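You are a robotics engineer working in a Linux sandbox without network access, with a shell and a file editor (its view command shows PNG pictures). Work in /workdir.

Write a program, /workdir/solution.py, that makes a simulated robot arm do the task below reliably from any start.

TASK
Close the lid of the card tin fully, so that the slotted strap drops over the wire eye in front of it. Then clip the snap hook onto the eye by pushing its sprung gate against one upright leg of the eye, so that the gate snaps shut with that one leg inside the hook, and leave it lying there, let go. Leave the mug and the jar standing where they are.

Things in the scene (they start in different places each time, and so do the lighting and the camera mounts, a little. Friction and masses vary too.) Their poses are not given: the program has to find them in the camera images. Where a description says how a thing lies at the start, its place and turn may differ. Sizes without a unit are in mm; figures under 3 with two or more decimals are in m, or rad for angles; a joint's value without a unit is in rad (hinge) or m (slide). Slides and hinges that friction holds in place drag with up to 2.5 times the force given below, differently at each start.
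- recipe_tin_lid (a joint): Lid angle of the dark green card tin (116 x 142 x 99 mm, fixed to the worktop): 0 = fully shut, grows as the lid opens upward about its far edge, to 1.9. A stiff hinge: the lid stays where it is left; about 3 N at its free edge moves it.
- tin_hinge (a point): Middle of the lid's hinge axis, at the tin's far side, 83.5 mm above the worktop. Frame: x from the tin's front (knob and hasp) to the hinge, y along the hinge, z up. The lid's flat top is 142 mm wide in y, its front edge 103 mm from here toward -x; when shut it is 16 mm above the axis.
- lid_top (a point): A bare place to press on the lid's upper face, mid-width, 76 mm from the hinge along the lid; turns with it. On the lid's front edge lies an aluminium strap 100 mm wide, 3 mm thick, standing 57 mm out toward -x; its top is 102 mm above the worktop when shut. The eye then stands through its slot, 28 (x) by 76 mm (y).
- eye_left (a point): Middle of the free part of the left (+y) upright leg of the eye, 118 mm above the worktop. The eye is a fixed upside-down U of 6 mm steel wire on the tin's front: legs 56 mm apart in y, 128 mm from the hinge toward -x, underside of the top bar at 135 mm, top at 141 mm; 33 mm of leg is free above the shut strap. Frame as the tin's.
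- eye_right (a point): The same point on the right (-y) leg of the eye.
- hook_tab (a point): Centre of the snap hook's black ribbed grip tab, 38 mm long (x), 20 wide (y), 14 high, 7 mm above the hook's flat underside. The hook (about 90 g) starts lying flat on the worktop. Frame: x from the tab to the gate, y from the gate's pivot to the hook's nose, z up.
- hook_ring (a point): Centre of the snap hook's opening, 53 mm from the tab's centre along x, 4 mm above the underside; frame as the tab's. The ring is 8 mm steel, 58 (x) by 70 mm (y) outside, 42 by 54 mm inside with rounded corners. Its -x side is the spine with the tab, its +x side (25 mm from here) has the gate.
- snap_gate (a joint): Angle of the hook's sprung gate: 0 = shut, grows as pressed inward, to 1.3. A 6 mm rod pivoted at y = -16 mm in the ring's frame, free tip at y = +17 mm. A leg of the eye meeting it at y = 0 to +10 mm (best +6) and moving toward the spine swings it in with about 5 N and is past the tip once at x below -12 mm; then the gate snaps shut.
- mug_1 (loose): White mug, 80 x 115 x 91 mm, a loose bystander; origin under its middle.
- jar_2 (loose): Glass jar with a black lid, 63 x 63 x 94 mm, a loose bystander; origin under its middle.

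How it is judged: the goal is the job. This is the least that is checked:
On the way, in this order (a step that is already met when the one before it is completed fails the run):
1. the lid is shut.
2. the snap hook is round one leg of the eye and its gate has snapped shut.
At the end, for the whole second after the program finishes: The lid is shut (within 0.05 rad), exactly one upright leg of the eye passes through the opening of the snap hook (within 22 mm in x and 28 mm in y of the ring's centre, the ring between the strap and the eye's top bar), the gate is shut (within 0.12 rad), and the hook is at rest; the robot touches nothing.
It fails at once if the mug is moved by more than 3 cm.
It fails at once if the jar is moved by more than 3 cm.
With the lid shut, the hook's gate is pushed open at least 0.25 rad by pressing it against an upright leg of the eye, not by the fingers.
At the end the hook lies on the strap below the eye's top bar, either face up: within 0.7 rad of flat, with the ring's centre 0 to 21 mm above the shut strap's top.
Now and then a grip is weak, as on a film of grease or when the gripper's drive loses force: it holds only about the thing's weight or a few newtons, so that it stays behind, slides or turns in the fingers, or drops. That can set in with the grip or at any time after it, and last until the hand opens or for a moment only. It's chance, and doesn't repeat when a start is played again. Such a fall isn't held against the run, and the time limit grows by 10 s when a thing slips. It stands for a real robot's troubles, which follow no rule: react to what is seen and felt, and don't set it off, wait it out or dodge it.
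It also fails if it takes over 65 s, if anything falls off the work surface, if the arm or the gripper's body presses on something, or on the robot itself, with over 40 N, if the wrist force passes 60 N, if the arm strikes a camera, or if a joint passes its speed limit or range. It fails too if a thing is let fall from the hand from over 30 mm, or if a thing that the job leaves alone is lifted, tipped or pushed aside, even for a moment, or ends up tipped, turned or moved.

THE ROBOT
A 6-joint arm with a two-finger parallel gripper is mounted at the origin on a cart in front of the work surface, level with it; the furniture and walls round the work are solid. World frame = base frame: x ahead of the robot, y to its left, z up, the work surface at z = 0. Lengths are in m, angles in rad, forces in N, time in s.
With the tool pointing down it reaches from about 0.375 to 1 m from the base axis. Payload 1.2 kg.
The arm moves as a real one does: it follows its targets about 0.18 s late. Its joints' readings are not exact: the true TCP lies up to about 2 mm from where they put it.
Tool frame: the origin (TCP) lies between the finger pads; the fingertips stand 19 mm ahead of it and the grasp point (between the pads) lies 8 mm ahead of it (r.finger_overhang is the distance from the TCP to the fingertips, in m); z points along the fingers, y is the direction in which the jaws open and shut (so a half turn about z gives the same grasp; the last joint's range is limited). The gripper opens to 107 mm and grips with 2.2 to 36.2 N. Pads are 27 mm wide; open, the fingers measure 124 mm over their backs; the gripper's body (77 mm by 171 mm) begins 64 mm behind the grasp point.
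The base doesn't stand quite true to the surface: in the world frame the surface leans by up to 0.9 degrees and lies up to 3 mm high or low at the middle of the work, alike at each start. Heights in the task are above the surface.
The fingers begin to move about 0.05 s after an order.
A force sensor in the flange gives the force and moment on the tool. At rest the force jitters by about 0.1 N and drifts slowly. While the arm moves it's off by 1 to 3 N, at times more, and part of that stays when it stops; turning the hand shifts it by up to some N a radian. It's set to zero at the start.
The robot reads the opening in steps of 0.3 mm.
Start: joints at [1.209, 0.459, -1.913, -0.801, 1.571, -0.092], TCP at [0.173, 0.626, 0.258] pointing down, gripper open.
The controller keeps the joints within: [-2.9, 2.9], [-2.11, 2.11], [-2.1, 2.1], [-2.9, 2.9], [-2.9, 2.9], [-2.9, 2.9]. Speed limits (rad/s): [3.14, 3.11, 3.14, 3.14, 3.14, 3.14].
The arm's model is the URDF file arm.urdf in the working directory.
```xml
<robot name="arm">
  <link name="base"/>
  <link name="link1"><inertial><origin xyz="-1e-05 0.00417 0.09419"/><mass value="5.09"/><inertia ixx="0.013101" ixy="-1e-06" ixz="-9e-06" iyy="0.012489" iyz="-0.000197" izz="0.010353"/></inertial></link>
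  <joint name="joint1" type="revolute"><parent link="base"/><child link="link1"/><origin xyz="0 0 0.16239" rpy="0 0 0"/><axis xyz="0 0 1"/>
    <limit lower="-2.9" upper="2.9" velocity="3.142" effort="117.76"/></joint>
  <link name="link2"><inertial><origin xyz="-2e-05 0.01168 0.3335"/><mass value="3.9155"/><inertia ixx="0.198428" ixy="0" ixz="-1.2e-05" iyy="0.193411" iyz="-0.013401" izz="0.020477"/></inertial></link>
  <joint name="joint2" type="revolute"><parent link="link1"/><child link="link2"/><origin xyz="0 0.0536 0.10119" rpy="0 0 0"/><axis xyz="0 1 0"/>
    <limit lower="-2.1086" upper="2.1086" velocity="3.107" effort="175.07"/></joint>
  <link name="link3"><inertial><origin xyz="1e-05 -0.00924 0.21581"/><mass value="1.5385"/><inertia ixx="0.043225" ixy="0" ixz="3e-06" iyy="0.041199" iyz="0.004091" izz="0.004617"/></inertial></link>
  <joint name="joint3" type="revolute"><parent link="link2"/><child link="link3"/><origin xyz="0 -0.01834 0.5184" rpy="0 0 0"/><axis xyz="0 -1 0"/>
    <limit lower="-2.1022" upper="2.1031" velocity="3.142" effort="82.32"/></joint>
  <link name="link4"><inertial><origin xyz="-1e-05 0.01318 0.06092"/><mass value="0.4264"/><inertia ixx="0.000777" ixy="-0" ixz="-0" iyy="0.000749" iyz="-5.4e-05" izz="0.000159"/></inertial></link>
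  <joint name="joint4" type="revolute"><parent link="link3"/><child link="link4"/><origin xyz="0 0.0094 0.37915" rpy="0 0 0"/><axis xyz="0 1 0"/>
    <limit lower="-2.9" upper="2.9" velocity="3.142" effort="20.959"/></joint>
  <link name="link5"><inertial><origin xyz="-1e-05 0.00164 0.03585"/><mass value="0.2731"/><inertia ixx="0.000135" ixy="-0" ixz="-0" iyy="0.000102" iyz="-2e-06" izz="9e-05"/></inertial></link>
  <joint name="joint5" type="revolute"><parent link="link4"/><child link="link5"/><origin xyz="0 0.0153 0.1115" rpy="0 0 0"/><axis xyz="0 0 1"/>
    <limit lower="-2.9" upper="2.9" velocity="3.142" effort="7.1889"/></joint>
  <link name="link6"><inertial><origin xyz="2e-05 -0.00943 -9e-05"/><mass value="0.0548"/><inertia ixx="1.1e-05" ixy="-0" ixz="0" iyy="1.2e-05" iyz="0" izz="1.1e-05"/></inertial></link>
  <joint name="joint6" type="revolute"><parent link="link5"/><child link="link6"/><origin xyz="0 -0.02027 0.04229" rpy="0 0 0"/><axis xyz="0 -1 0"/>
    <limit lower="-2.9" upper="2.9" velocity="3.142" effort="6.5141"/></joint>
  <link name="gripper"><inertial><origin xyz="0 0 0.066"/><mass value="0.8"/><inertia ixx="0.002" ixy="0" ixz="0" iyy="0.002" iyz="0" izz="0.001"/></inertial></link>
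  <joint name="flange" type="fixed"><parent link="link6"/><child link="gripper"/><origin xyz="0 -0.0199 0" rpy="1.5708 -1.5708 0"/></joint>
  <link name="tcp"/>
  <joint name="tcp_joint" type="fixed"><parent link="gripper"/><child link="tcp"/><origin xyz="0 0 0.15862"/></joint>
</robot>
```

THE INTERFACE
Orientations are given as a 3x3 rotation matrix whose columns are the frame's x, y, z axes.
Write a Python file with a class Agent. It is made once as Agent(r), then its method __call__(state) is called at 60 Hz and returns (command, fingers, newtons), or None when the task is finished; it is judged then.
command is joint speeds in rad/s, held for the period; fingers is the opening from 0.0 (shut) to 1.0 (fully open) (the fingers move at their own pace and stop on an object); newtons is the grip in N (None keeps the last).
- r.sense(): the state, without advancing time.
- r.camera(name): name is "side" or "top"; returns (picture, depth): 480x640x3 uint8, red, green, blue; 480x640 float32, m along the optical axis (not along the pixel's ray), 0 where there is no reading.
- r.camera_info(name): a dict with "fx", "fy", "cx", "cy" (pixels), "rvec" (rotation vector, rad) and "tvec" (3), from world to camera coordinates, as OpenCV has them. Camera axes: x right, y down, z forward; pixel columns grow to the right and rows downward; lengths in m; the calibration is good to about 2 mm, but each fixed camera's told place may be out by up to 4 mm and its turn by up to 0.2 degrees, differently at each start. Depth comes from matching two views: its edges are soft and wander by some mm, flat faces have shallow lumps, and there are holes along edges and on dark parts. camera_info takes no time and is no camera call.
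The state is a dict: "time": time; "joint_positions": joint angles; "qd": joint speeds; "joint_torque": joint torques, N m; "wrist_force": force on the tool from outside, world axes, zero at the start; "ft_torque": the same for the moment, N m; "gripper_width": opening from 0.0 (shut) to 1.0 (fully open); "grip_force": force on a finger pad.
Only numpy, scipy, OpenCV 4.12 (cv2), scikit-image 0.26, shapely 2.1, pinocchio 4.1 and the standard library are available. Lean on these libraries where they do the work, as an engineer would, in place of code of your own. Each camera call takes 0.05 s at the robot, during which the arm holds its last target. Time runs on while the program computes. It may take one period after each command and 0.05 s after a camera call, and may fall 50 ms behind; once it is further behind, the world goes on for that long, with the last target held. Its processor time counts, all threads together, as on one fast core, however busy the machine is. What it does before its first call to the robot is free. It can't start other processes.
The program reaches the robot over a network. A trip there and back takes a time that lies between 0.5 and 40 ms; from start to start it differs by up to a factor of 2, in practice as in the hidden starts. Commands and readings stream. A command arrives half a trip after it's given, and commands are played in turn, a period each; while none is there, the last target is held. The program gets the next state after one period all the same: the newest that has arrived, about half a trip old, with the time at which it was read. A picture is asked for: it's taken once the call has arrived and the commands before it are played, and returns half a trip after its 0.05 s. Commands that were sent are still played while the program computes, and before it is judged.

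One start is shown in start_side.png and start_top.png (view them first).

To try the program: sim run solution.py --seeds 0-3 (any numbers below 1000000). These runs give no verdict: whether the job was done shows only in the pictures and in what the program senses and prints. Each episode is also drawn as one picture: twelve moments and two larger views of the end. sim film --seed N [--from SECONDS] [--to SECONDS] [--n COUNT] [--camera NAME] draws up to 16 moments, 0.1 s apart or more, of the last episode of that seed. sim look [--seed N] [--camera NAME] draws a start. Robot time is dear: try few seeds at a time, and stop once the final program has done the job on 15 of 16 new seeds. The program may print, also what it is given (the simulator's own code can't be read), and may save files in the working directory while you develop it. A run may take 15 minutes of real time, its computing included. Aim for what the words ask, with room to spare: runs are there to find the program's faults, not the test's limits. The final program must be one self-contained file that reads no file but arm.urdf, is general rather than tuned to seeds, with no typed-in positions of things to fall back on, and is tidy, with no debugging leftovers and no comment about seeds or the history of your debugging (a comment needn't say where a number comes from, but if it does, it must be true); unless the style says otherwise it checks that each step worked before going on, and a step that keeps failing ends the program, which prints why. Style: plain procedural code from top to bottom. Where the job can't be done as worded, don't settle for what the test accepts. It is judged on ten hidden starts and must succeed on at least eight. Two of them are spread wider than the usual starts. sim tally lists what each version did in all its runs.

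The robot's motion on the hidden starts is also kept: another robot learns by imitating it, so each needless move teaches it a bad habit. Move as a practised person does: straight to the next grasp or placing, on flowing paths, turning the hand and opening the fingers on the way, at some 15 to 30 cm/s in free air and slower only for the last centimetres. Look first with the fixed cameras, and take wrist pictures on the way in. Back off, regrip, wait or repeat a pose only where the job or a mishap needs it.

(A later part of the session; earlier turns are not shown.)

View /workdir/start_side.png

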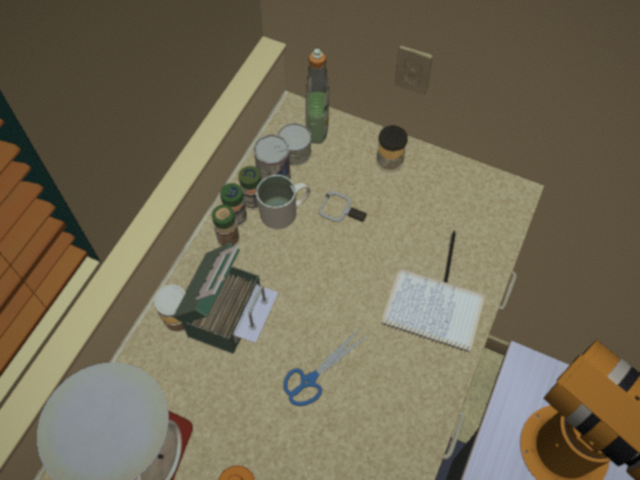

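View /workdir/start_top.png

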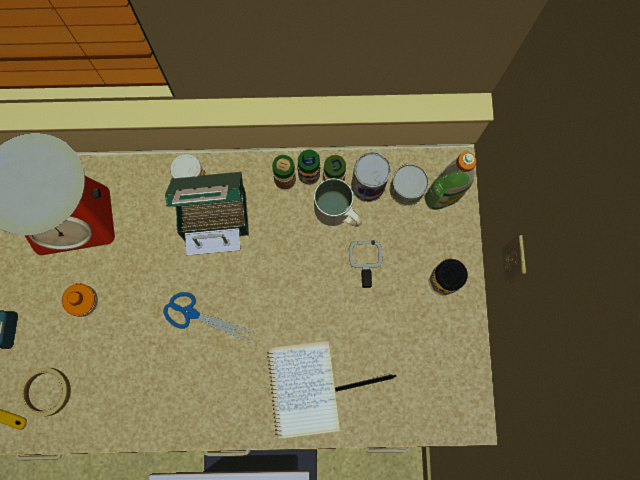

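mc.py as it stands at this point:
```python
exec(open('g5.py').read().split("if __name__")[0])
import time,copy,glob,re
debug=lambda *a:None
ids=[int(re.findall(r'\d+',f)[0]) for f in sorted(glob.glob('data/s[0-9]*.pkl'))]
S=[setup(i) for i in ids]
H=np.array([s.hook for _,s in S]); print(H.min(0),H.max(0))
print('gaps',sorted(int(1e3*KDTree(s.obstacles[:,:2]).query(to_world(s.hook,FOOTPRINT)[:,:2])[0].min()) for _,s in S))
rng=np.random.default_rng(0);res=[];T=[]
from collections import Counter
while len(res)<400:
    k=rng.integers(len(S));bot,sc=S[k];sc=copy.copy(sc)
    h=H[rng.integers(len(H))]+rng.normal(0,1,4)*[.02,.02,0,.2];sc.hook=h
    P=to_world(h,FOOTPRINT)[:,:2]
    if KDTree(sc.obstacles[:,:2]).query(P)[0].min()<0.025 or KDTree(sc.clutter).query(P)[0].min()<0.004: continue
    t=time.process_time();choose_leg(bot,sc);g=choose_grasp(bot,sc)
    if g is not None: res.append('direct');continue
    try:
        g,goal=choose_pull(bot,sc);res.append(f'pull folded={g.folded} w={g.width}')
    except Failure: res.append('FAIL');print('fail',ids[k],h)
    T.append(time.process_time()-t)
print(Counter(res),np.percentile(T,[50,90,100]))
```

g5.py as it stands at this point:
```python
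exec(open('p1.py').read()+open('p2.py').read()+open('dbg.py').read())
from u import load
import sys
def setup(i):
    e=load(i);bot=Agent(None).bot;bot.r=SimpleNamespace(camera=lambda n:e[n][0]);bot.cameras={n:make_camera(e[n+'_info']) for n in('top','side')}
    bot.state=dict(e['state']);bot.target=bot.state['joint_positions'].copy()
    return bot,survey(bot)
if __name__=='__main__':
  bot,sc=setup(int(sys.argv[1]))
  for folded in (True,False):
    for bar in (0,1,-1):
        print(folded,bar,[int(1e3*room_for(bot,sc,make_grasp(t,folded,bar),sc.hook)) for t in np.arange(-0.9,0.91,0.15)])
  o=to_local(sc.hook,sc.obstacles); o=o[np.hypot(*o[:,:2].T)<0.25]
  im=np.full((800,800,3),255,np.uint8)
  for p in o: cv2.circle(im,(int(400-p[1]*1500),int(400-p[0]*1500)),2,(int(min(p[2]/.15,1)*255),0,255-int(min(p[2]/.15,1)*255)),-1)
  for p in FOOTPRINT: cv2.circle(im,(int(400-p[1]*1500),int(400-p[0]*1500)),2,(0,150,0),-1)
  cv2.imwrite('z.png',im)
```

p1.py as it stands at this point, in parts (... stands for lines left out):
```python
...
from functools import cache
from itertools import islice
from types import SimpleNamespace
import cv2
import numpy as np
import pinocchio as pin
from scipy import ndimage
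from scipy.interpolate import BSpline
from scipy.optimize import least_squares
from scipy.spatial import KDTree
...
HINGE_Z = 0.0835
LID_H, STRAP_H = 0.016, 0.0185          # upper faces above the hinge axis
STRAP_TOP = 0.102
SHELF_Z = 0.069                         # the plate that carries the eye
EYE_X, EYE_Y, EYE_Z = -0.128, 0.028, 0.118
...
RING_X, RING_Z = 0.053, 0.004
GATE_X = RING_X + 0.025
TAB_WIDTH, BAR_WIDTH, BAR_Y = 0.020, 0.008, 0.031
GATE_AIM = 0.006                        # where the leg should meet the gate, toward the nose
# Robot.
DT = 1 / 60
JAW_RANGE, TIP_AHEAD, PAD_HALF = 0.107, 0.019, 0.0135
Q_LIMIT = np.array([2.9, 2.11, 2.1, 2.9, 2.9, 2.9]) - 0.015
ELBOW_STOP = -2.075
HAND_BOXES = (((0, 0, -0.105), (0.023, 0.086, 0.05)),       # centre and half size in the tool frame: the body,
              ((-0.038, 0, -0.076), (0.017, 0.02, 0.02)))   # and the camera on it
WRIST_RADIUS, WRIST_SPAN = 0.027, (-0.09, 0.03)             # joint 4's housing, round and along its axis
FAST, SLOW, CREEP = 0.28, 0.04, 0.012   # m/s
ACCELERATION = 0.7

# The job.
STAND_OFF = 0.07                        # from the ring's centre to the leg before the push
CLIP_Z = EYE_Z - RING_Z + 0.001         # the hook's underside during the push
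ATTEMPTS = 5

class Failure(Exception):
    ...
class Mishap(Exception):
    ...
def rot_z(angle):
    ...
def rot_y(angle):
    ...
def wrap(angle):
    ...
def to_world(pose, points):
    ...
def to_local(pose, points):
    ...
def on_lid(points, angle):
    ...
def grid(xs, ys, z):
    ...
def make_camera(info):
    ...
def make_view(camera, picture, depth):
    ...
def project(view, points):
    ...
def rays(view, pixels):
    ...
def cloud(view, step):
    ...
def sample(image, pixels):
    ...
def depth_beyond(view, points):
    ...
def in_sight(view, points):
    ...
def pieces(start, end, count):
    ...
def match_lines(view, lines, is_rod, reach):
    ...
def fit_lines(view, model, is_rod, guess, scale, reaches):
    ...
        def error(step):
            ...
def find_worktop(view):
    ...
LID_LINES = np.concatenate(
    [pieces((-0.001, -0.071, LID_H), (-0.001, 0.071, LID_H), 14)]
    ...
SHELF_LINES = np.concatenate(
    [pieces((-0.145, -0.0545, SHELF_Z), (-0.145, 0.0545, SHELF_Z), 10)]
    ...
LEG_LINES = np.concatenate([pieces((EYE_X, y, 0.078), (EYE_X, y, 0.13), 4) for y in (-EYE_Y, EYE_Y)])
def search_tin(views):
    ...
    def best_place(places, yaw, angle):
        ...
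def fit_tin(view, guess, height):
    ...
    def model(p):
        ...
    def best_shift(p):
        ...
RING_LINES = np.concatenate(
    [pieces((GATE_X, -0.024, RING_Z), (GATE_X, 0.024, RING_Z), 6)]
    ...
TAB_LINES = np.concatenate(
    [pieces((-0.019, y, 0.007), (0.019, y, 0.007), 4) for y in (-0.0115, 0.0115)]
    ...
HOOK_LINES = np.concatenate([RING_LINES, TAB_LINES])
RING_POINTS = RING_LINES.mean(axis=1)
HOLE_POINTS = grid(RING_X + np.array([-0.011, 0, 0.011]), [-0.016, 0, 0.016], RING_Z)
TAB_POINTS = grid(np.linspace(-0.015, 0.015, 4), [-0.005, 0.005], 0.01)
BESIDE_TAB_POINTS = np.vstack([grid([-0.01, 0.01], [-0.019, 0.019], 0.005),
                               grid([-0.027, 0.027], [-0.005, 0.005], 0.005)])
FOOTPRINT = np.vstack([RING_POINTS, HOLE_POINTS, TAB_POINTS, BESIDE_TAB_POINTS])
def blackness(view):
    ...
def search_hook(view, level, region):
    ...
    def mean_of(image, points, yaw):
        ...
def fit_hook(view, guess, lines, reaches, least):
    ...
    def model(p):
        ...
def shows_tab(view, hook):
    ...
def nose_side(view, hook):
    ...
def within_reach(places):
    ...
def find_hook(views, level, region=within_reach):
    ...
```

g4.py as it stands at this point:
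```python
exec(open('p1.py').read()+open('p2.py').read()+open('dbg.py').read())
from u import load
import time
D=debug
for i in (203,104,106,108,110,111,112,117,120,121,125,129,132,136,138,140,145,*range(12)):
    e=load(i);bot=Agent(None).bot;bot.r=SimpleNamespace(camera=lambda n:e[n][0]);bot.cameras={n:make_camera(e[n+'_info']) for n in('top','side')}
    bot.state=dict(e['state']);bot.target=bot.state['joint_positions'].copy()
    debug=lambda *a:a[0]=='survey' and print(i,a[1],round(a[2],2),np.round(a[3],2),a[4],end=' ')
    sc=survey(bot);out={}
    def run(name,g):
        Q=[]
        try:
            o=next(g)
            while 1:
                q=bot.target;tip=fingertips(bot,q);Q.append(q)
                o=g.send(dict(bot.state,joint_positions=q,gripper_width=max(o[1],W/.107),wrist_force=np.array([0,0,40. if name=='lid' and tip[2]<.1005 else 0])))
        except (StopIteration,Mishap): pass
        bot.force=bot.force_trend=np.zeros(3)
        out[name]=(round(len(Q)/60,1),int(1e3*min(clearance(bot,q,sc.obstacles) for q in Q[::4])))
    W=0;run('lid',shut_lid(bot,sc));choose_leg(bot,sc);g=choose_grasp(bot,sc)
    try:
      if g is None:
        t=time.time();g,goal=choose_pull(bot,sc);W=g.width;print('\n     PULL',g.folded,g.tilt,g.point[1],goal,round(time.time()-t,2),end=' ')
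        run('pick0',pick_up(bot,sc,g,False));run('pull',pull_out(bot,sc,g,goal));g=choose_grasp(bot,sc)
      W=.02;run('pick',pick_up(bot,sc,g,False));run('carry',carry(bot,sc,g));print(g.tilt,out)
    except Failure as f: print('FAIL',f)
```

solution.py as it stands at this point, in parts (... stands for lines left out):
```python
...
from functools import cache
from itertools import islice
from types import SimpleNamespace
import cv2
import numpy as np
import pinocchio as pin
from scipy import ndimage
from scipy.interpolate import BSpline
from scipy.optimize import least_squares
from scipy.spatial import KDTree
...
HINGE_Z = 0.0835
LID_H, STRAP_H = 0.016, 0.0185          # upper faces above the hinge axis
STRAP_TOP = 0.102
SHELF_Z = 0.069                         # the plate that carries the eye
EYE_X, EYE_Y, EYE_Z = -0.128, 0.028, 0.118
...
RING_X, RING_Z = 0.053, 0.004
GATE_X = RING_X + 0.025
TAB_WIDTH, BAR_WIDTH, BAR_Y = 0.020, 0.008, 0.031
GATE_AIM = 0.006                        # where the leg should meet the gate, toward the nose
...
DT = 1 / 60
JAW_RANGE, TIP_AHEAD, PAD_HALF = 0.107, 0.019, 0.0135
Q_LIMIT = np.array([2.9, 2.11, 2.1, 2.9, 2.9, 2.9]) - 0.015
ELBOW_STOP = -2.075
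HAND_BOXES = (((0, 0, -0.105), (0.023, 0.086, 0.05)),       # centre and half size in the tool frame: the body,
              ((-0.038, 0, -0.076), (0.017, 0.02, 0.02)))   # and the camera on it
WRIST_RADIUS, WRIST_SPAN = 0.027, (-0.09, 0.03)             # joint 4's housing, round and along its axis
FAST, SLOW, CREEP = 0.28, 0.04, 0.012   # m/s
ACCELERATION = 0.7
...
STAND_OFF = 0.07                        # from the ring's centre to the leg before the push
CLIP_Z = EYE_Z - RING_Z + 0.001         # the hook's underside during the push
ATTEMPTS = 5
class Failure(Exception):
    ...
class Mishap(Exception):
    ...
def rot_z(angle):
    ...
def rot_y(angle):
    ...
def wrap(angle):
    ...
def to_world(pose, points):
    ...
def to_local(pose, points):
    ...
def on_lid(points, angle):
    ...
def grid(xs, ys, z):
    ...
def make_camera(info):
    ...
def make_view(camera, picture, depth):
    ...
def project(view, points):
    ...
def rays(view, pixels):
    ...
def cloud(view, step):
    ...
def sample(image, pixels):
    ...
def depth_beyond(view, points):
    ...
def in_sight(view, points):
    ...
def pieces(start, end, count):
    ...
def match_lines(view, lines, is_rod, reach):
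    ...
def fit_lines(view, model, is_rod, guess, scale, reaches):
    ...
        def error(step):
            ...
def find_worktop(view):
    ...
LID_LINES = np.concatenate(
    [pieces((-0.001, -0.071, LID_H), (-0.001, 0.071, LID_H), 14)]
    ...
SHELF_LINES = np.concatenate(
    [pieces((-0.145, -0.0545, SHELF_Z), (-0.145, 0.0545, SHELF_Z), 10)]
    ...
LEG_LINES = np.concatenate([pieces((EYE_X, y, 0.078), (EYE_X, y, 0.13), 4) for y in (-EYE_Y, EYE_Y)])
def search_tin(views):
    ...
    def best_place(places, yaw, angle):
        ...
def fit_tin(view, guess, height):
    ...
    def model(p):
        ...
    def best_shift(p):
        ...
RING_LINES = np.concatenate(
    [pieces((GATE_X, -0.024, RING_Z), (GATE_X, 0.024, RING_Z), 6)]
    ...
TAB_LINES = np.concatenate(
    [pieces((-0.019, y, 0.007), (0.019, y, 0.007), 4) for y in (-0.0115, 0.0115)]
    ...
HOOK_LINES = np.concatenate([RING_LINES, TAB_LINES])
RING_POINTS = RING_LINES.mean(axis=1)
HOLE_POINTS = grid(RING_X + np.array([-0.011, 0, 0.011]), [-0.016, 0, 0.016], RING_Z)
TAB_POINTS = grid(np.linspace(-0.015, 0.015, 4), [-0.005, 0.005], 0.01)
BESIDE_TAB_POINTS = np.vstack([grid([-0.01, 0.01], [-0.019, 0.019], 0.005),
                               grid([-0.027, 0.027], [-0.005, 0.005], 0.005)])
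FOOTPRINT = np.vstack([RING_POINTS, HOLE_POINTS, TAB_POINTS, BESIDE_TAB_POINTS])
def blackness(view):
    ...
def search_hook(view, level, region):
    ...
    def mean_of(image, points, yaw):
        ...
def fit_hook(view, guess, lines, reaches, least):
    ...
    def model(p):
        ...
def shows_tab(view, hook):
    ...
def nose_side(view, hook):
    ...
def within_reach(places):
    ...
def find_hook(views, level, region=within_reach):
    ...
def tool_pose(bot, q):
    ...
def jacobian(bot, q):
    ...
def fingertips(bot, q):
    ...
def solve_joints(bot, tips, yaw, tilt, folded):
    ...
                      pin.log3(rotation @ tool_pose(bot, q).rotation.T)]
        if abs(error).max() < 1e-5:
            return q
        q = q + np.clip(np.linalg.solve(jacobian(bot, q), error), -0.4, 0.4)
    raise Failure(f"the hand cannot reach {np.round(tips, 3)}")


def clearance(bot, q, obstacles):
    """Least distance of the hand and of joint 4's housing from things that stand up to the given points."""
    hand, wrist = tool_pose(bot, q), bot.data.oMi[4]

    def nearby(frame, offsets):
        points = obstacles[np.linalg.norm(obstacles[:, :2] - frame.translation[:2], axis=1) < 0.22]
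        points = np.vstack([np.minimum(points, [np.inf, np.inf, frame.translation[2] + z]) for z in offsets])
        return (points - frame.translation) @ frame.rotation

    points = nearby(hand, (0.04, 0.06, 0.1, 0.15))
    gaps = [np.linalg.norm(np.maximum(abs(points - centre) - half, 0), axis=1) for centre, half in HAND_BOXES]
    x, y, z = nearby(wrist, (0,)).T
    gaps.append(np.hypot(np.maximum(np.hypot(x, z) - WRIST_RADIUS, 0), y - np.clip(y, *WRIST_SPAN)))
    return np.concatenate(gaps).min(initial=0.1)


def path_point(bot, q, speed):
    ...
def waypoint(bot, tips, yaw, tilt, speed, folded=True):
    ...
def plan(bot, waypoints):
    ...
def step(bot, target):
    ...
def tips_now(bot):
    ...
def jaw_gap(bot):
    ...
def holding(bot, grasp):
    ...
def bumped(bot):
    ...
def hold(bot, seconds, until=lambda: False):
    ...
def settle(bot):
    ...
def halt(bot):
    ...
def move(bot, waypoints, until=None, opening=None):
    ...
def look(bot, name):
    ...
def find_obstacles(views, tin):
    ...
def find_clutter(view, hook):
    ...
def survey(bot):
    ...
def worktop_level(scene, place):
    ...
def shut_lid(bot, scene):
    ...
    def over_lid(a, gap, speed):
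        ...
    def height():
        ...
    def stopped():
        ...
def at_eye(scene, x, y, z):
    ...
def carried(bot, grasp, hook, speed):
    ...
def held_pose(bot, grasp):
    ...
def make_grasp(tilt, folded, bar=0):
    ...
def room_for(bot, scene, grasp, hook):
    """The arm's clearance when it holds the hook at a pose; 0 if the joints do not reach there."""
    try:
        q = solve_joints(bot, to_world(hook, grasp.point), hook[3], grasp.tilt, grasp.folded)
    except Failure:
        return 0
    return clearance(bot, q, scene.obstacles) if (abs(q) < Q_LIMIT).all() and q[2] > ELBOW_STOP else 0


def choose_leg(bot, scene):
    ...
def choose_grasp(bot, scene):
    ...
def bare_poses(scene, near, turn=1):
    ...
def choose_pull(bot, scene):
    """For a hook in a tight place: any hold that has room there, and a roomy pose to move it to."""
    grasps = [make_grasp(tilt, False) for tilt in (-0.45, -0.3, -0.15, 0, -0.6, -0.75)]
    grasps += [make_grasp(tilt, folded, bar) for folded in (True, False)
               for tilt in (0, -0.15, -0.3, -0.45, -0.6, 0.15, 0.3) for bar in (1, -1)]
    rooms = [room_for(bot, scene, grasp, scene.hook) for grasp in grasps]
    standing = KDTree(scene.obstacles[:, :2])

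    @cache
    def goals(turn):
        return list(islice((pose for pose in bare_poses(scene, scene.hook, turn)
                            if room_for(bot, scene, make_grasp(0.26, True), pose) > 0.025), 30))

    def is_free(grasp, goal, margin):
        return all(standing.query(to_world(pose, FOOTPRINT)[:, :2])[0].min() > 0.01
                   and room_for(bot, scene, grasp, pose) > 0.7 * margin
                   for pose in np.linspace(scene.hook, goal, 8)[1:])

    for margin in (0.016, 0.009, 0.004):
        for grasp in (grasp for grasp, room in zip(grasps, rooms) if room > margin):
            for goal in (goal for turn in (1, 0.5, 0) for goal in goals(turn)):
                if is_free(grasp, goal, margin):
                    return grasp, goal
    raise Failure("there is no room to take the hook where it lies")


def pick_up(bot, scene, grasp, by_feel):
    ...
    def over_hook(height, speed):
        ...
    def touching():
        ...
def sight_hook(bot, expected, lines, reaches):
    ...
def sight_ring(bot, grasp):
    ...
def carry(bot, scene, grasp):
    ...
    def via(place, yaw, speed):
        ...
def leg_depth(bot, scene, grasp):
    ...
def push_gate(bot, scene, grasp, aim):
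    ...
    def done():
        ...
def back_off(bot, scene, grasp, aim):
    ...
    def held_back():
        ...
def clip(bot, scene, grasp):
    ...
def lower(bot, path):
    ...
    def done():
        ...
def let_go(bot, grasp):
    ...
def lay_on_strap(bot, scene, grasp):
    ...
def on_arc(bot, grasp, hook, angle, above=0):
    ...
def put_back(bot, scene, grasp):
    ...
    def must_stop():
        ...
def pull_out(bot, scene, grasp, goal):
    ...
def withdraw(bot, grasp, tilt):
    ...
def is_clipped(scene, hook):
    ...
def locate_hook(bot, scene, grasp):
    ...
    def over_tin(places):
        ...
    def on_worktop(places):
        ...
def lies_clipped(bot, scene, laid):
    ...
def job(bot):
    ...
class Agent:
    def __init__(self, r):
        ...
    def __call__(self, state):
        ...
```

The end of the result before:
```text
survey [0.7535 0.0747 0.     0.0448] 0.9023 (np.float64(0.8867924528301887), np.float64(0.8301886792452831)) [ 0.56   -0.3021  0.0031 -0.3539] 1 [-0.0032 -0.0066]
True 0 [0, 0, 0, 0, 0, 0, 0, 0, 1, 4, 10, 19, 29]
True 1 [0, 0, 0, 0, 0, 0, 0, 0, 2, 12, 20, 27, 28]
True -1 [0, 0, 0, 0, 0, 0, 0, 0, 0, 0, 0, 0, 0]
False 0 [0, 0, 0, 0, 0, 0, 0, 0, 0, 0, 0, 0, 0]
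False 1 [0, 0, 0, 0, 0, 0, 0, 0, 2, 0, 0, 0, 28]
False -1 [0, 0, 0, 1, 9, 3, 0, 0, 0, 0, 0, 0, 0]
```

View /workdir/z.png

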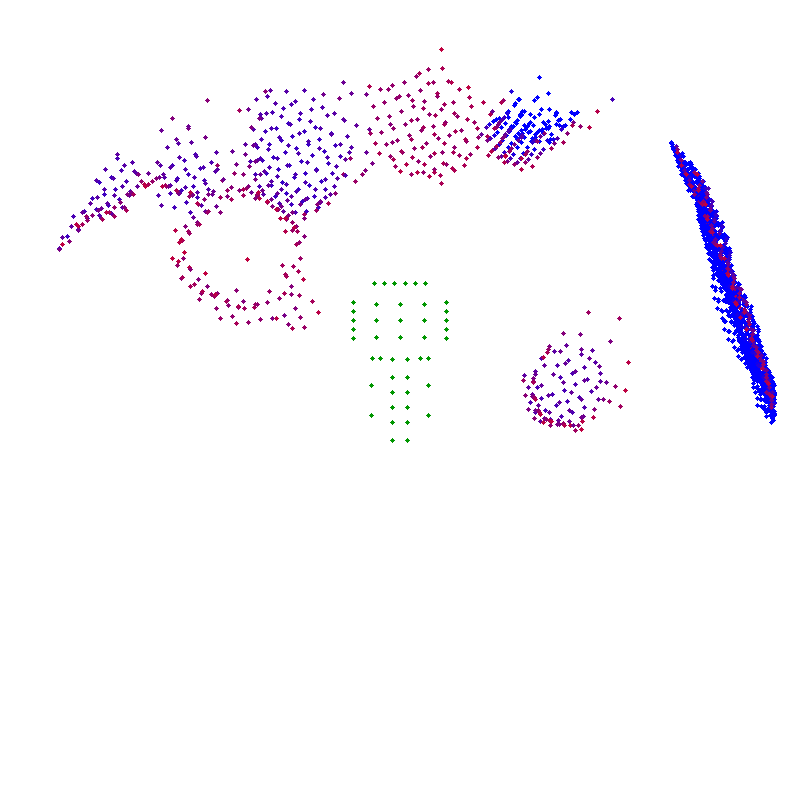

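```bash
cd /workdir && python3 - <<'E'
s=open('p2.py').read()
s=s.replace('''def clearance(bot, q, obstacles):''','''def clearance(bot, q, obstacles, boxes=HAND_BOXES):''')
s=s.replace("for centre, half in HAND_BOXES]","for centre, half in boxes]")
s=s.replace('''    return clearance(bot, q, scene.obstacles) if (abs(q) < Q_LIMIT).all() and q[2] > ELBOW_STOP else 0
''','''    if (abs(q) > Q_LIMIT).any() or q[2] < ELBOW_STOP:
        return 0
    # On the tin the fingers are meant to come close; on the worktop they count too.
    fingers = [((0, 0, -0.018), (PAD_HALF, grasp.width / 2 + 0.023, 0.037))] if hook[2] < STRAP_TOP / 2 else []
    return clearance(bot, q, scene.obstacles, [*HAND_BOXES, *fingers])
''')
s=s.replace('''    grasps = [make_grasp(tilt, False) for tilt in (-0.45, -0.3, -0.15, 0, -0.6, -0.75)]
    grasps += [make_grasp(tilt, folded, bar) for folded in (True, False)
               for tilt in (0, -0.15, -0.3, -0.45, -0.6, 0.15, 0.3) for bar in (1, -1)]
''','''    tilts = (0, -0.15, 0.15, -0.3, 0.3, -0.45, 0.45, -0.6, 0.6)
    grasps = [make_grasp(tilt, folded) for tilt in (*tilts, -0.75, 0.75, -0.9, 0.9) for folded in (False, True)]
    grasps += [make_grasp(tilt, folded, bar) for tilt in tilts for folded in (False, True) for bar in (1, -1)]
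''')
open('p2.py','w').write(s)
s=open('mc.py').read()
s=s.replace("h=H[rng.integers(len(H))]+rng.normal(0,1,4)*[.02,.02,0,.2]","h=rng.uniform([.32,-.47,.003,-.95],[.62,-.2,.003,.95])").replace("<0.025","<0.016").replace("<400","<500")
s=s.replace("res.append(f'pull folded={g.folded} w={g.width}')","res.append(f'{g.folded} {g.width} {g.tilt}')")
open('mc.py','w').write(s)
E
python3 mc.py
```

```text
[ 0.3365 -0.4441  0.0015 -0.6997] [ 0.5698 -0.0981  0.0057  0.7717]
gaps [23, 31, 33, 35, 36, 36, 37, 38, 39, 40, 43, 46, 49, 53, 54, 56, 57, 63, 65, 66, 66, 70, 93, 94, 94, 96, 111, 113, 119, 154]
fail 2 [ 0.406  -0.4081  0.003   0.3719]
fail 4 [ 0.4024 -0.4501  0.003   0.5686]
fail 132 [ 0.364  -0.4557  0.003  -0.1954]
fail 5 [ 0.3595 -0.4687  0.003  -0.1246]
fail 104 [ 0.4179 -0.4527  0.003  -0.4192]
fail 106 [ 0.5919 -0.391   0.003  -0.2551]
fail 136 [ 0.3328 -0.447   0.003   0.52  ]
Counter({'direct': 303, 'False 0.02 -0.45': 26, 'False 0.02 -0.6': 17, 'False 0.02 -0.75': 17, 'False 0.02 -0.3': 14, 'True 0.02 -0.45': 14, 'True 0.02 0.9': 14, 'False 0.008 0': 12, 'False 0.008 -0.15': 9, 'True 0.02 -0.3': 8, 'False 0.02 -0.15': 8, 'FAIL': 7, 'False 0.02 0': 6, 'False 0.008 -0.3': 6, 'True 0.008 0': 6, 'True 0.008 -0.45': 5, 'True 0.02 0.75': 5, 'False 0.02 -0.9': 4, 'False 0.008 -0.45': 4, 'False 0.008 -0.6': 3, 'False 0.008 0.15': 3, 'True 0.008 -0.6': 2, 'True 0.008 -0.3': 2, 'True 0.008 -0.15': 2, 'True 0.02 0.6': 1, 'True 0.008 0.6': 1, 'False 0.008 0.3': 1}) [0.4052 0.8904 4.555 ]
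```

```bash
cd /workdir && python3 - <<'E'
s=open('p2.py').read()
s=s.replace('''    rooms = [room_for(bot, scene, grasp, scene.hook) for grasp in grasps]
    standing''','''    standing''')
s=s.replace("(grasp for grasp, room in zip(grasps, rooms) if room > margin)","(grasp for grasp in grasps if room_for(bot, scene, grasp, scene.hook) > margin)")
open('p2.py','w').write(s)
E
cat > mc2.py <<'E'
exec(open('g5.py').read().split("if __name__")[0])
import time,copy,glob,re
debug=lambda *a:None
ids=[int(re.findall(r'\d+',f)[0]) for f in sorted(glob.glob('data/s[0-9]*.pkl'))]
S=[setup(i) for i in ids]
def run(name,g):
    Q=[]
    try:
        o=next(g)
        while 1:
            q=bot.target;tip=fingertips(bot,q);Q.append(q)
            o=g.send(dict(bot.state,joint_positions=q,gripper_width=max(o[1],W/.107),wrist_force=np.array([0,0,40. if name=='lid' and tip[2]<.1005 else 0])))
    except (StopIteration,Mishap): pass
    bot.force=bot.force_trend=np.zeros(3)
    out[name]=int(1e3*min(clearance(bot,q,sc.obstacles) for q in Q[::5]))
q0={}
for k,(bot,sc) in enumerate(S):
    out={};W=0;run('lid',shut_lid(bot,sc));q0[k]=bot.target.copy()
rng=np.random.default_rng(1);n=0;M=[]
while n<300:
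    k=rng.integers(len(S));bot,sc=S[k];sc=copy.copy(sc);bot.target=q0[k].copy();bot.state=dict(bot.state,joint_positions=bot.target)
    h=rng.uniform([.32,-.47,.003,-.95],[.62,-.1,.003,.95]);sc.hook=h.copy()
    P=to_world(h,FOOTPRINT)[:,:2]
    if KDTree(sc.obstacles[:,:2]).query(P)[0].min()<0.016 or KDTree(sc.clutter).query(P)[0].min()<0.004: continue
    n+=1;out={};info=''
    try:
        choose_leg(bot,sc);g=choose_grasp(bot,sc)
        if g is None:
            g,goal=choose_pull(bot,sc);W=g.width;info=(g.folded,g.width,g.tilt)
            run('pick0',pick_up(bot,sc,g,False));run('pull',pull_out(bot,sc,g,goal));g=choose_grasp(bot,sc)
        if g is None: print('AGAIN',ids[k],h,info);continue
        W=.02;run('pick',pick_up(bot,sc,g,False));run('carry',carry(bot,sc,g))
        M.append(min(out.values()))
        if M[-1]<6: print(ids[k],h,info,g.tilt,out)
    except Failure as f: print('FAIL',ids[k],h,info,out,f)
print(np.percentile(M,[1,5,10,25,50]))
E
python3 mc2.py
```

```text
132 [ 0.469  -0.3936  0.003   0.7046]  0.5 {'pick': 0, 'carry': 0}
8 [ 0.3557 -0.3901  0.003   0.7238]  0.5 {'pick': 0, 'carry': 0}
1 [ 0.396  -0.3859  0.003   0.7684]  0.5 {'pick': 0, 'carry': 0}
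FAIL 203 [ 0.441  -0.3682  0.003   0.232 ]  {} there is no room to take the hook where it lies
FAIL 106 [ 0.5912 -0.3665  0.003  -0.3768]  {} there is no room to take the hook where it lies
FAIL 0 [ 0.3642 -0.4455  0.003   0.8056] (True, 0.008, -0.6) {'pick0': 28} the way to [ 0.424 -0.265  0.012] is out of the arm's reach
FAIL 7 [ 0.4166 -0.3857  0.003  -0.0528]  {} there is no room to take the hook where it lies
145 [ 0.328  -0.414   0.003   0.6959]  0.26 {'pick': 0, 'carry': 0}
138 [ 0.3937 -0.4196  0.003   0.3364] (False, 0.02, -0.6) 0.26 {'pick0': 4, 'pull': 4, 'pick': 31, 'carry': 31}
FAIL 9 [ 0.3512 -0.4557  0.003   0.3002]  {} there is no room to take the hook where it lies
125 [ 0.3399 -0.4063  0.003   0.3949]  0.5 {'pick': 0, 'carry': 0}
FAIL 11 [ 0.4566 -0.3967  0.003   0.8302] (True, 0.02, -0.6) {'pick0': 17, 'pull': 15} the way to [ 0.445 -0.29   0.005] is out of the arm's reach
132 [ 0.4337 -0.4197  0.003   0.4577] (False, 0.02, -0.3) 0.26 {'pick0': 5, 'pull': 5, 'pick': 35, 'carry': 35}
3 [ 0.3901 -0.4351  0.003  -0.9198]  -0.12 {'pick': 0, 'carry': 0}
FAIL 108 [ 0.4356 -0.4031  0.003   0.3721]  {} there is no room to take the hook where it lies
FAIL 121 [ 0.4269 -0.4159  0.003   0.4138]  {} there is no room to take the hook where it lies
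[ 0.  11.  13.  17.  30.5]
```

```bash
cd /workdir && cat > g6.py <<'E'
exec(open('g5.py').read().split("if __name__")[0])
debug=lambda *a:None
for i,h,t,f in [(132,[0.469,-0.3936,0.003,0.7046],.5,True),(8,[0.3557,-0.3901,0.003,0.7238],.5,True),(145,[0.328,-0.414,0.003,0.6959],.26,True),(3,[0.3901,-0.4351,0.003,-0.9198],-.12,True),(11,[0.4566,-0.3967,0.003,0.8302],-.6,True)]:
    bot,sc=setup(i);h=np.array(h);g=make_grasp(t,f)
    print(i,[int(1e3*room_for(bot,sc,g,h+[0,0,z,0])) for z in np.arange(0,.22,.02)])
    for z in (0,.1,.2):
        q=solve_joints(bot,to_world(h+[0,0,z,0],g.point),h[3],t,f);T=tool_pose(bot,q);print('   ',q,bot.data.oMi[4].translation,T.act(np.array([0,.086,-.155])),T.act(np.array([0,-.086,-.155])))
    o=sc.obstacles;o=o[(o[:,1]<-.5)];print('   wall',o.min(0),o.max(0))
E
python3 g6.py
```

```text
132 [8, 9, 6, 9, 9, 9, 10, 9, 8, 9, 10]
    [-0.9658  1.1898 -1.1479  2.4289 -2.0681 -1.6841] [ 0.4657 -0.5949  0.1933] [ 0.3513 -0.3808  0.1632] [ 0.4627 -0.5119  0.1632]
    [-0.9658  1.0531 -1.1592  2.5544 -2.0681 -1.6841] [ 0.4657 -0.5949  0.2933] [ 0.3513 -0.3808  0.2632] [ 0.4627 -0.5119  0.2632]
    [-0.9658  0.9396 -1.1145  2.7125 -2.0681 -1.6841] [ 0.4657 -0.5949  0.3933] [ 0.3513 -0.3808  0.3632] [ 0.4627 -0.5119  0.3632]
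   wall [ 0.2201 -0.5478  0.0402] [ 0.8912 -0.5001  0.5   ]
8 [16, 17, 17, 18, 16, 19, 19, 19, 19, 19, 19]
    [-1.1357  1.1222 -1.4078  2.3367 -2.0483 -1.8971] [ 0.3291 -0.6022  0.178 ] [ 0.2377 -0.3796  0.1632] [ 0.3516 -0.5085  0.1632]
    [-1.1357  0.9701 -1.4261  2.4704 -2.0483 -1.8971] [ 0.3291 -0.6022  0.278 ] [ 0.2377 -0.3796  0.2632] [ 0.3516 -0.5085  0.2632]
    [-1.1357  0.8378 -1.393   2.6359 -2.0483 -1.8971] [ 0.3291 -0.6022  0.378 ] [ 0.2377 -0.3796  0.3632] [ 0.3516 -0.5085  0.3632]
   wall [ 0.2201 -0.5533  0.04  ] [ 0.8884 -0.5003  0.4999]
145 [8, 8, 8, 8, 8, 8, 8, 8, 10, 10, 10]
    [-1.1152  1.0717 -1.4272  2.2768 -1.8232 -1.8192] [ 0.3404 -0.5932  0.2082] [ 0.2401 -0.3754  0.1756] [ 0.3503 -0.5074  0.1756]
    [-1.1152  0.9244 -1.4299  2.4213 -1.8232 -1.8192] [ 0.3404 -0.5932  0.3082] [ 0.2401 -0.3754  0.2756] [ 0.3503 -0.5074  0.2756]
    [-1.1152  0.7989 -1.3811  2.5957 -1.8232 -1.8192] [ 0.3404 -0.5932  0.4082] [ 0.2401 -0.3754  0.3756] [ 0.3503 -0.5074  0.3756]
   wall [ 0.2202 -0.5552  0.0401] [ 0.8902 -0.5004  0.5   ]
3 [7, 7, 7, 7, 7, 7, 7, 8, 9, 9, 10]
    [-0.9416  1.1872 -1.1182  2.527  -1.5682 -0.0217] [ 0.4846 -0.5899  0.2034] [ 0.4723 -0.4011  0.1784] [ 0.3355 -0.5054  0.1784]
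    [-0.9416  1.054  -1.1239  2.6545 -1.5682 -0.0217] [ 0.4846 -0.5899  0.3034] [ 0.4723 -0.4011  0.2784] [ 0.3355 -0.5054  0.2784]
    [-0.9416  0.945  -1.0725  2.8148 -1.5682 -0.0217] [ 0.4846 -0.5899  0.4034] [ 0.4723 -0.4011  0.3784] [ 0.3355 -0.5054  0.3784]
   wall [ 0.2201 -0.5503  0.0401] [ 0.8887 -0.5002  0.5   ]
11 [17, 21, 27, 33, 40, 40, 40, 40, 40, 40, 40]
    [-0.6094  1.2391 -1.0683  2.4942 -0.9767 -1.4123] [ 0.6578 -0.4047  0.1777] [ 0.4608 -0.2647  0.1552] [ 0.5877 -0.3807  0.1552]
    [-0.6094  1.1017 -1.089   2.6109 -0.9767 -1.4123] [ 0.6578 -0.4047  0.2777] [ 0.4608 -0.2647  0.2552] [ 0.5877 -0.3807  0.2552]
    [-0.6094  0.9878 -1.0519  2.762  -0.9767 -1.4123] [ 0.6578 -0.4047  0.3777] [ 0.4608 -0.2647  0.3552] [ 0.5877 -0.3807  0.3552]
   wall [ 0.22   -0.552   0.0402] [ 0.8917 -0.5     0.5   ]
```

```bash
cd /workdir && python3 - <<'E'
s=open('p2.py').read()
s=s.replace('''    gaps.append(np.hypot(np.maximum(np.hypot(x, z) - WRIST_RADIUS, 0), y - np.clip(y, *WRIST_SPAN)))
''','''    gaps.append(np.hypot(np.maximum(np.hypot(x, z) - WRIST_RADIUS, 0), y - np.clip(y, *WRIST_SPAN)))
    gaps.append(np.linalg.norm([x, y - WRIST_LINK[1], z - np.clip(z, 0, WRIST_LINK[2])], axis=0) - WRIST_RADIUS)
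''')
s=s.replace("Least distance of the hand and of joint 4's housing from things","Least distance of the hand and the wrist from things")
s=s.replace('''        return all(standing.query(to_world(pose, FOOTPRINT)[:, :2])[0].min() > 0.01
                   and room_for(bot, scene, grasp, pose) > 0.7 * margin
                   for pose in np.linspace(scene.hook, goal, 8)[1:])
''','''        way = [*np.linspace(scene.hook, goal, 8)[1:], goal + [0, 0, 0.2, 0]]
        return all(standing.query(to_world(pose, FOOTPRINT)[:, :2])[0].min() > 0.01
                   and room_for(bot, scene, grasp, pose) > 0.7 * margin for pose in way)
''')
s=s.replace('''        for grasp in (grasp for grasp in grasps if room_for(bot, scene, grasp, scene.hook) > margin):
            for goal in (goal for turn in (1, 0.5, 0) for goal in goals(turn)):
                if is_free(grasp, goal, margin):
                    return grasp, goal
''','''        for grasp in grasps:
            if all(room_for(bot, scene, grasp, scene.hook + [0, 0, z, 0]) > margin for z in (0, 0.2)):
                for goal in (goal for turn in (1, 0.5, 0) for goal in goals(turn)):
                    if is_free(grasp, goal, margin):
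                        return grasp, goal
''')
open('p2.py','w').write(s)
s=open('p1.py').read()
s=s.replace("# joint 4's housing, round and along its axis\n","# joint 4's housing, round and along its axis\nWRIST_LINK = (0, 0.015, 0.154)                              # the far end of the link that it turns\n")
open('p1.py','w').write(s)
E
python3 mc2.py & python3 mc.py > mc.txt; wait; cat mc.txt; sed -i 's/for i in (203/for i in (208,203/' g4.py; python3 g4.py | cut -c1-230 | sed 's/^\([0-9]*\) .*\] \([-0-9.]* {\)/\1 \2/'
```

```text
FAIL 203 [ 0.441  -0.3682  0.003   0.232 ]  {} there is no room to take the hook where it lies
FAIL 106 [ 0.5912 -0.3665  0.003  -0.3768]  {} there is no room to take the hook where it lies
FAIL 7 [ 0.4166 -0.3857  0.003  -0.0528]  {} there is no room to take the hook where it lies
138 [ 0.3937 -0.4196  0.003   0.3364] (False, 0.02, -0.6) 0.26 {'pick0': 4, 'pull': 4, 'pick': 31, 'carry': 31}
FAIL 9 [ 0.3512 -0.4557  0.003   0.3002]  {} there is no room to take the hook where it lies
132 [ 0.4337 -0.4197  0.003   0.4577] (False, 0.02, -0.3) 0.26 {'pick0': 5, 'pull': 5, 'pick': 35, 'carry': 35}
FAIL 108 [ 0.4356 -0.4031  0.003   0.3721]  {} there is no room to take the hook where it lies
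FAIL 121 [ 0.4269 -0.4159  0.003   0.4138]  {} there is no room to take the hook where it lies
[ 7.93 12.   13.3  18.   30.  ]
[ 0.3365 -0.4441  0.0015 -0.6997] [ 0.5698 -0.0981  0.0057  0.7717]
gaps [23, 31, 33, 35, 36, 36, 37, 38, 39, 40, 43, 46, 49, 53, 54, 56, 57, 63, 65, 66, 66, 70, 93, 94, 94, 96, 111, 113, 119, 154]
fail 2 [ 0.406  -0.4081  0.003   0.3719]
fail 4 [ 0.4024 -0.4501  0.003   0.5686]
fail 132 [ 0.364  -0.4557  0.003  -0.1954]
fail 5 [ 0.3595 -0.4687  0.003  -0.1246]
fail 104 [ 0.4179 -0.4527  0.003  -0.4192]
fail 106 [ 0.5919 -0.391   0.003  -0.2551]
fail 136 [ 0.3328 -0.447   0.003   0.52  ]
Counter({'direct': 297, 'False 0.02 -0.45': 26, 'False 0.02 -0.6': 17, 'False 0.02 -0.75': 17, 'False 0.02 -0.3': 14, 'True 0.02 -0.45': 14, 'True 0.02 0.9': 14, 'False 0.008 0': 12, 'False 0.008 -0.15': 9, 'True 0.02 -0.3': 8, 'False 0.02 -0.15': 8, 'FAIL': 7, 'True 0.008 -0.45': 6, 'False 0.02 0': 6, 'False 0.008 -0.3': 6, 'True 0.008 0': 6, 'False 0.02 -0.9': 5, 'True 0.02 0.75': 5, 'False 0.008 -0.45': 4, 'False 0.008 -0.6': 3, 'False 0.008 0.15': 3, 'True 0.008 -0.6': 2, 'True 0.008 -0.3': 2, 'True 0.02 -0.6': 2, 'True 0.008 -0.15': 2, 'True 0.02 -0.75': 2, 'True 0.02 0.6': 1, 'True 0.008 0.6': 1, 'False 0.008 0.3': 1}) [0.3406 1.0667 4.6996]
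208 [0.7535 0.0747 0.     0.0448] 0.9 [0.89 0.83] [ 0.56   -0.3021  0.0031 -0.3539] 
     PULL True 0.75 0.0 [ 0.5178 -0.2829  0.0035 -0.5   ] 0.13 0.26 {'lid': (5.3, 39), 'pick0': (3.8, 18), 'pull': (1.0, 19), 'pick': (2.6, 40), 'carry': (2.1, 40)}
203 [0.731  0.0934 0.     0.1765] 0.81 [0.88 0.87] [ 0.4804 -0.3611  0.004   0.7717] 
     PULL True -0.15 0.031 [ 0.4433 -0.2905  0.0039 -0.58  ] 0.22 0.26 {'lid': (5.1, 39), 'pick0': (3.9, 21), 'pull': (1.7, 19), 'pick': (2.7, 27), 'carry': (2.1, 75)}
104 0.26 {'lid': (5.2, 52), 'pick': (3.8, 44), 'carry': (1.8, 44)}
106 [ 0.7542 -0.0307  0.     -0.0176] 1.18 [0.91 0.78] [ 0.3365 -0.3902  0.0029 -0.2688] 
     PULL False -0.6 0.0 [ 0.3901 -0.3286  0.0001 -0.7   ] 0.13 0.26 {'lid': (6.1, 27), 'pick0': (3.7, 29), 'pull': (1.2, 29), 'pick': (4.0, 39), 'carry': (2.1, 39)}
108 [ 0.6668  0.0808  0.     -0.0666] 0.72 [0.92 0.9 ] [ 0.393  -0.3789  0.0043 -0.3732] 
     PULL False -0.45 0.0 [ 0.4054 -0.3414  0.0023 -0.7   ] 0.16 0.26 {'lid': (5.0, 50), 'pick0': (3.7, 41), 'pull': (1.0, 41), 'pick': (4.0, 28), 'carry': (2.5, 28)}
110 [0.7404 0.0271 0.     0.369 ] 0.9 [0.95 0.86] [ 0.4869 -0.407   0.0057  0.2097] 
     PULL False 0 0.0 [ 0.5404 -0.3239  0.005  -0.54  ] 0.17 0.26 {'lid': (5.5, 39), 'pick0': (3.5, 35), 'pull': (1.4, 35), 'pick': (4.1, 40), 'carry': (1.9, 46)}
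111 0.5 {'lid': (4.9, 39), 'pick': (4.0, 9), 'carry': (2.4, 9)}
112 [ 0.7332 -0.0589  0.     -0.3267] 0.81 [0.88 0.87] [ 0.4893 -0.3761  0.0026 -0.0119] 
     PULL False -0.6 0.031 [ 0.4768 -0.3124  0.0024 -0.58  ] 0.47 0.26 {'lid': (5.6, 39), 'pick0': (3.1, 10), 'pull': (1.1, 9), 'pick': (4.0, 9), 'carry': (2.1, 54)}
117 [0.6722 0.042  0.     0.2146] 0.84 [0.88 0.86] [ 0.4843 -0.4041  0.0033  0.3747] 
     PULL False 0 0.0 [ 0.5404 -0.3239  0.0009 -0.54  ] 0.31 0.26 {'lid': (5.3, 50), 'pick0': (3.5, 14), 'pull': (1.5, 14), 'pick': (4.1, 30), 'carry': (2.1, 38)}
120 [ 0.6339 -0.0119  0.      0.204 ] 0.77 [0.92 0.92] [ 0.3694 -0.4138  0.0045 -0.2871] 
     PULL False -0.3 0.031 [ 0.4054 -0.3414  0.0001 -0.7   ] 0.21 0.26 {'lid': (5.7, 56), 'pick0': (3.3, 30), 'pull': (1.1, 30), 'pick': (4.0, 25), 'carry': (1.9, 25)}
121 0.26 {'lid': (5.2, 39), 'pick': (3.8, 30), 'carry': (2.0, 30)}
125 0.26 {'lid': (4.9, 39), 'pick': (3.9, 27), 'carry': (2.4, 27)}
129 [ 0.7344 -0.0039  0.      0.1866] 0.83 [0.95 0.86] [ 0.4005 -0.4268  0.0045  0.0638] 
     PULL False -0.3 0.0 [ 0.4639 -0.3312  0.004  -0.62  ] 0.19 0.26 {'lid': (5.4, 39), 'pick0': (3.6, 20), 'pull': (1.4, 20), 'pick': (4.0, 37), 'carry': (1.9, 37)}
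132 [0.6796 0.0824 0.     0.2556] 0.88 [0.89 0.85] [ 0.4964 -0.3595  0.003   0.7706] 
     PULL False -0.3 0.0 [ 0.4889 -0.2931  0.0017 -0.54  ] 0.18 0.26 {'lid': (5.2, 47), 'pick0': (3.5, 18), 'pull': (1.7, 17), 'pick': (4.0, 62), 'carry': (2.0, 70)}
136 0.26 {'lid': (5.7, 39), 'pick': (3.9, 39), 'carry': (1.9, 95)}
138 0.26 {'lid': (5.3, 39), 'pick': (3.9, 39), 'carry': (1.8, 74)}
140 [0.7453 0.0153 0.     0.093 ] 0.89 [0.86 0.86] [ 0.3999 -0.4441  0.0049  0.7496] 
     PULL False 0 -0.031 [ 0.4935 -0.3233  0.004  -0.58  ] 0.3 0.26 {'lid': (5.5, 39), 'pick0': (3.6, 20), 'pull': (1.8, 19), 'pick': (4.1, 35), 'carry': (2.0, 41)}
145 [ 0.6748  0.1003  0.     -0.4132] 0.85 [0.91 0.85] [ 0.5016 -0.3527  0.0039  0.7475] 
     PULL False -0.6 0.0 [ 0.5287 -0.2619  0.0023 -0.46  ] 0.32 0.26 {'lid': (5.1, 46), 'pick0': (3.6, 20), 'pull': (1.6, 17), 'pick': (4.0, 17), 'carry': (2.6, 74)}
0 0.26 {'lid': (5.0, 39), 'pick': (3.8, 39), 'carry': (1.6, 48)}
1 0.26 {'lid': (4.8, 36), 'pick': (3.9, 39), 'carry': (2.1, 49)}
2 0 {'lid': (5.0, 39), 'pick': (3.9, 20), 'carry': (2.3, 20)}
3 0.26 {'lid': (5.4, 54), 'pick': (3.8, 15), 'carry': (2.1, 15)}
4 0.26 {'lid': (5.2, 39), 'pick': (4.0, 24), 'carry': (2.3, 24)}
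5 0.26 {'lid': (4.8, 39), 'pick': (3.9, 39), 'carry': (2.2, 100)}
6 0.26 {'lid': (4.9, 39), 'pick': (3.8, 39), 'carry': (1.6, 100)}
7 0.26 {'lid': (4.8, 39), 'pick': (3.9, 39), 'carry': (1.8, 95)}
8 0.26 {'lid': (4.9, 39), 'pick': (3.8, 39), 'carry': (1.9, 76)}
9 0.38 {'lid': (5.9, 58), 'pick': (3.7, 16), 'carry': (1.5, 16)}
10 0.26 {'lid': (4.7, 39), 'pick': (3.8, 39), 'carry': (1.9, 55)}
11 0.26 {'lid': (5.7, 47), 'pick': (3.8, 33), 'carry': (1.9, 33)}
```

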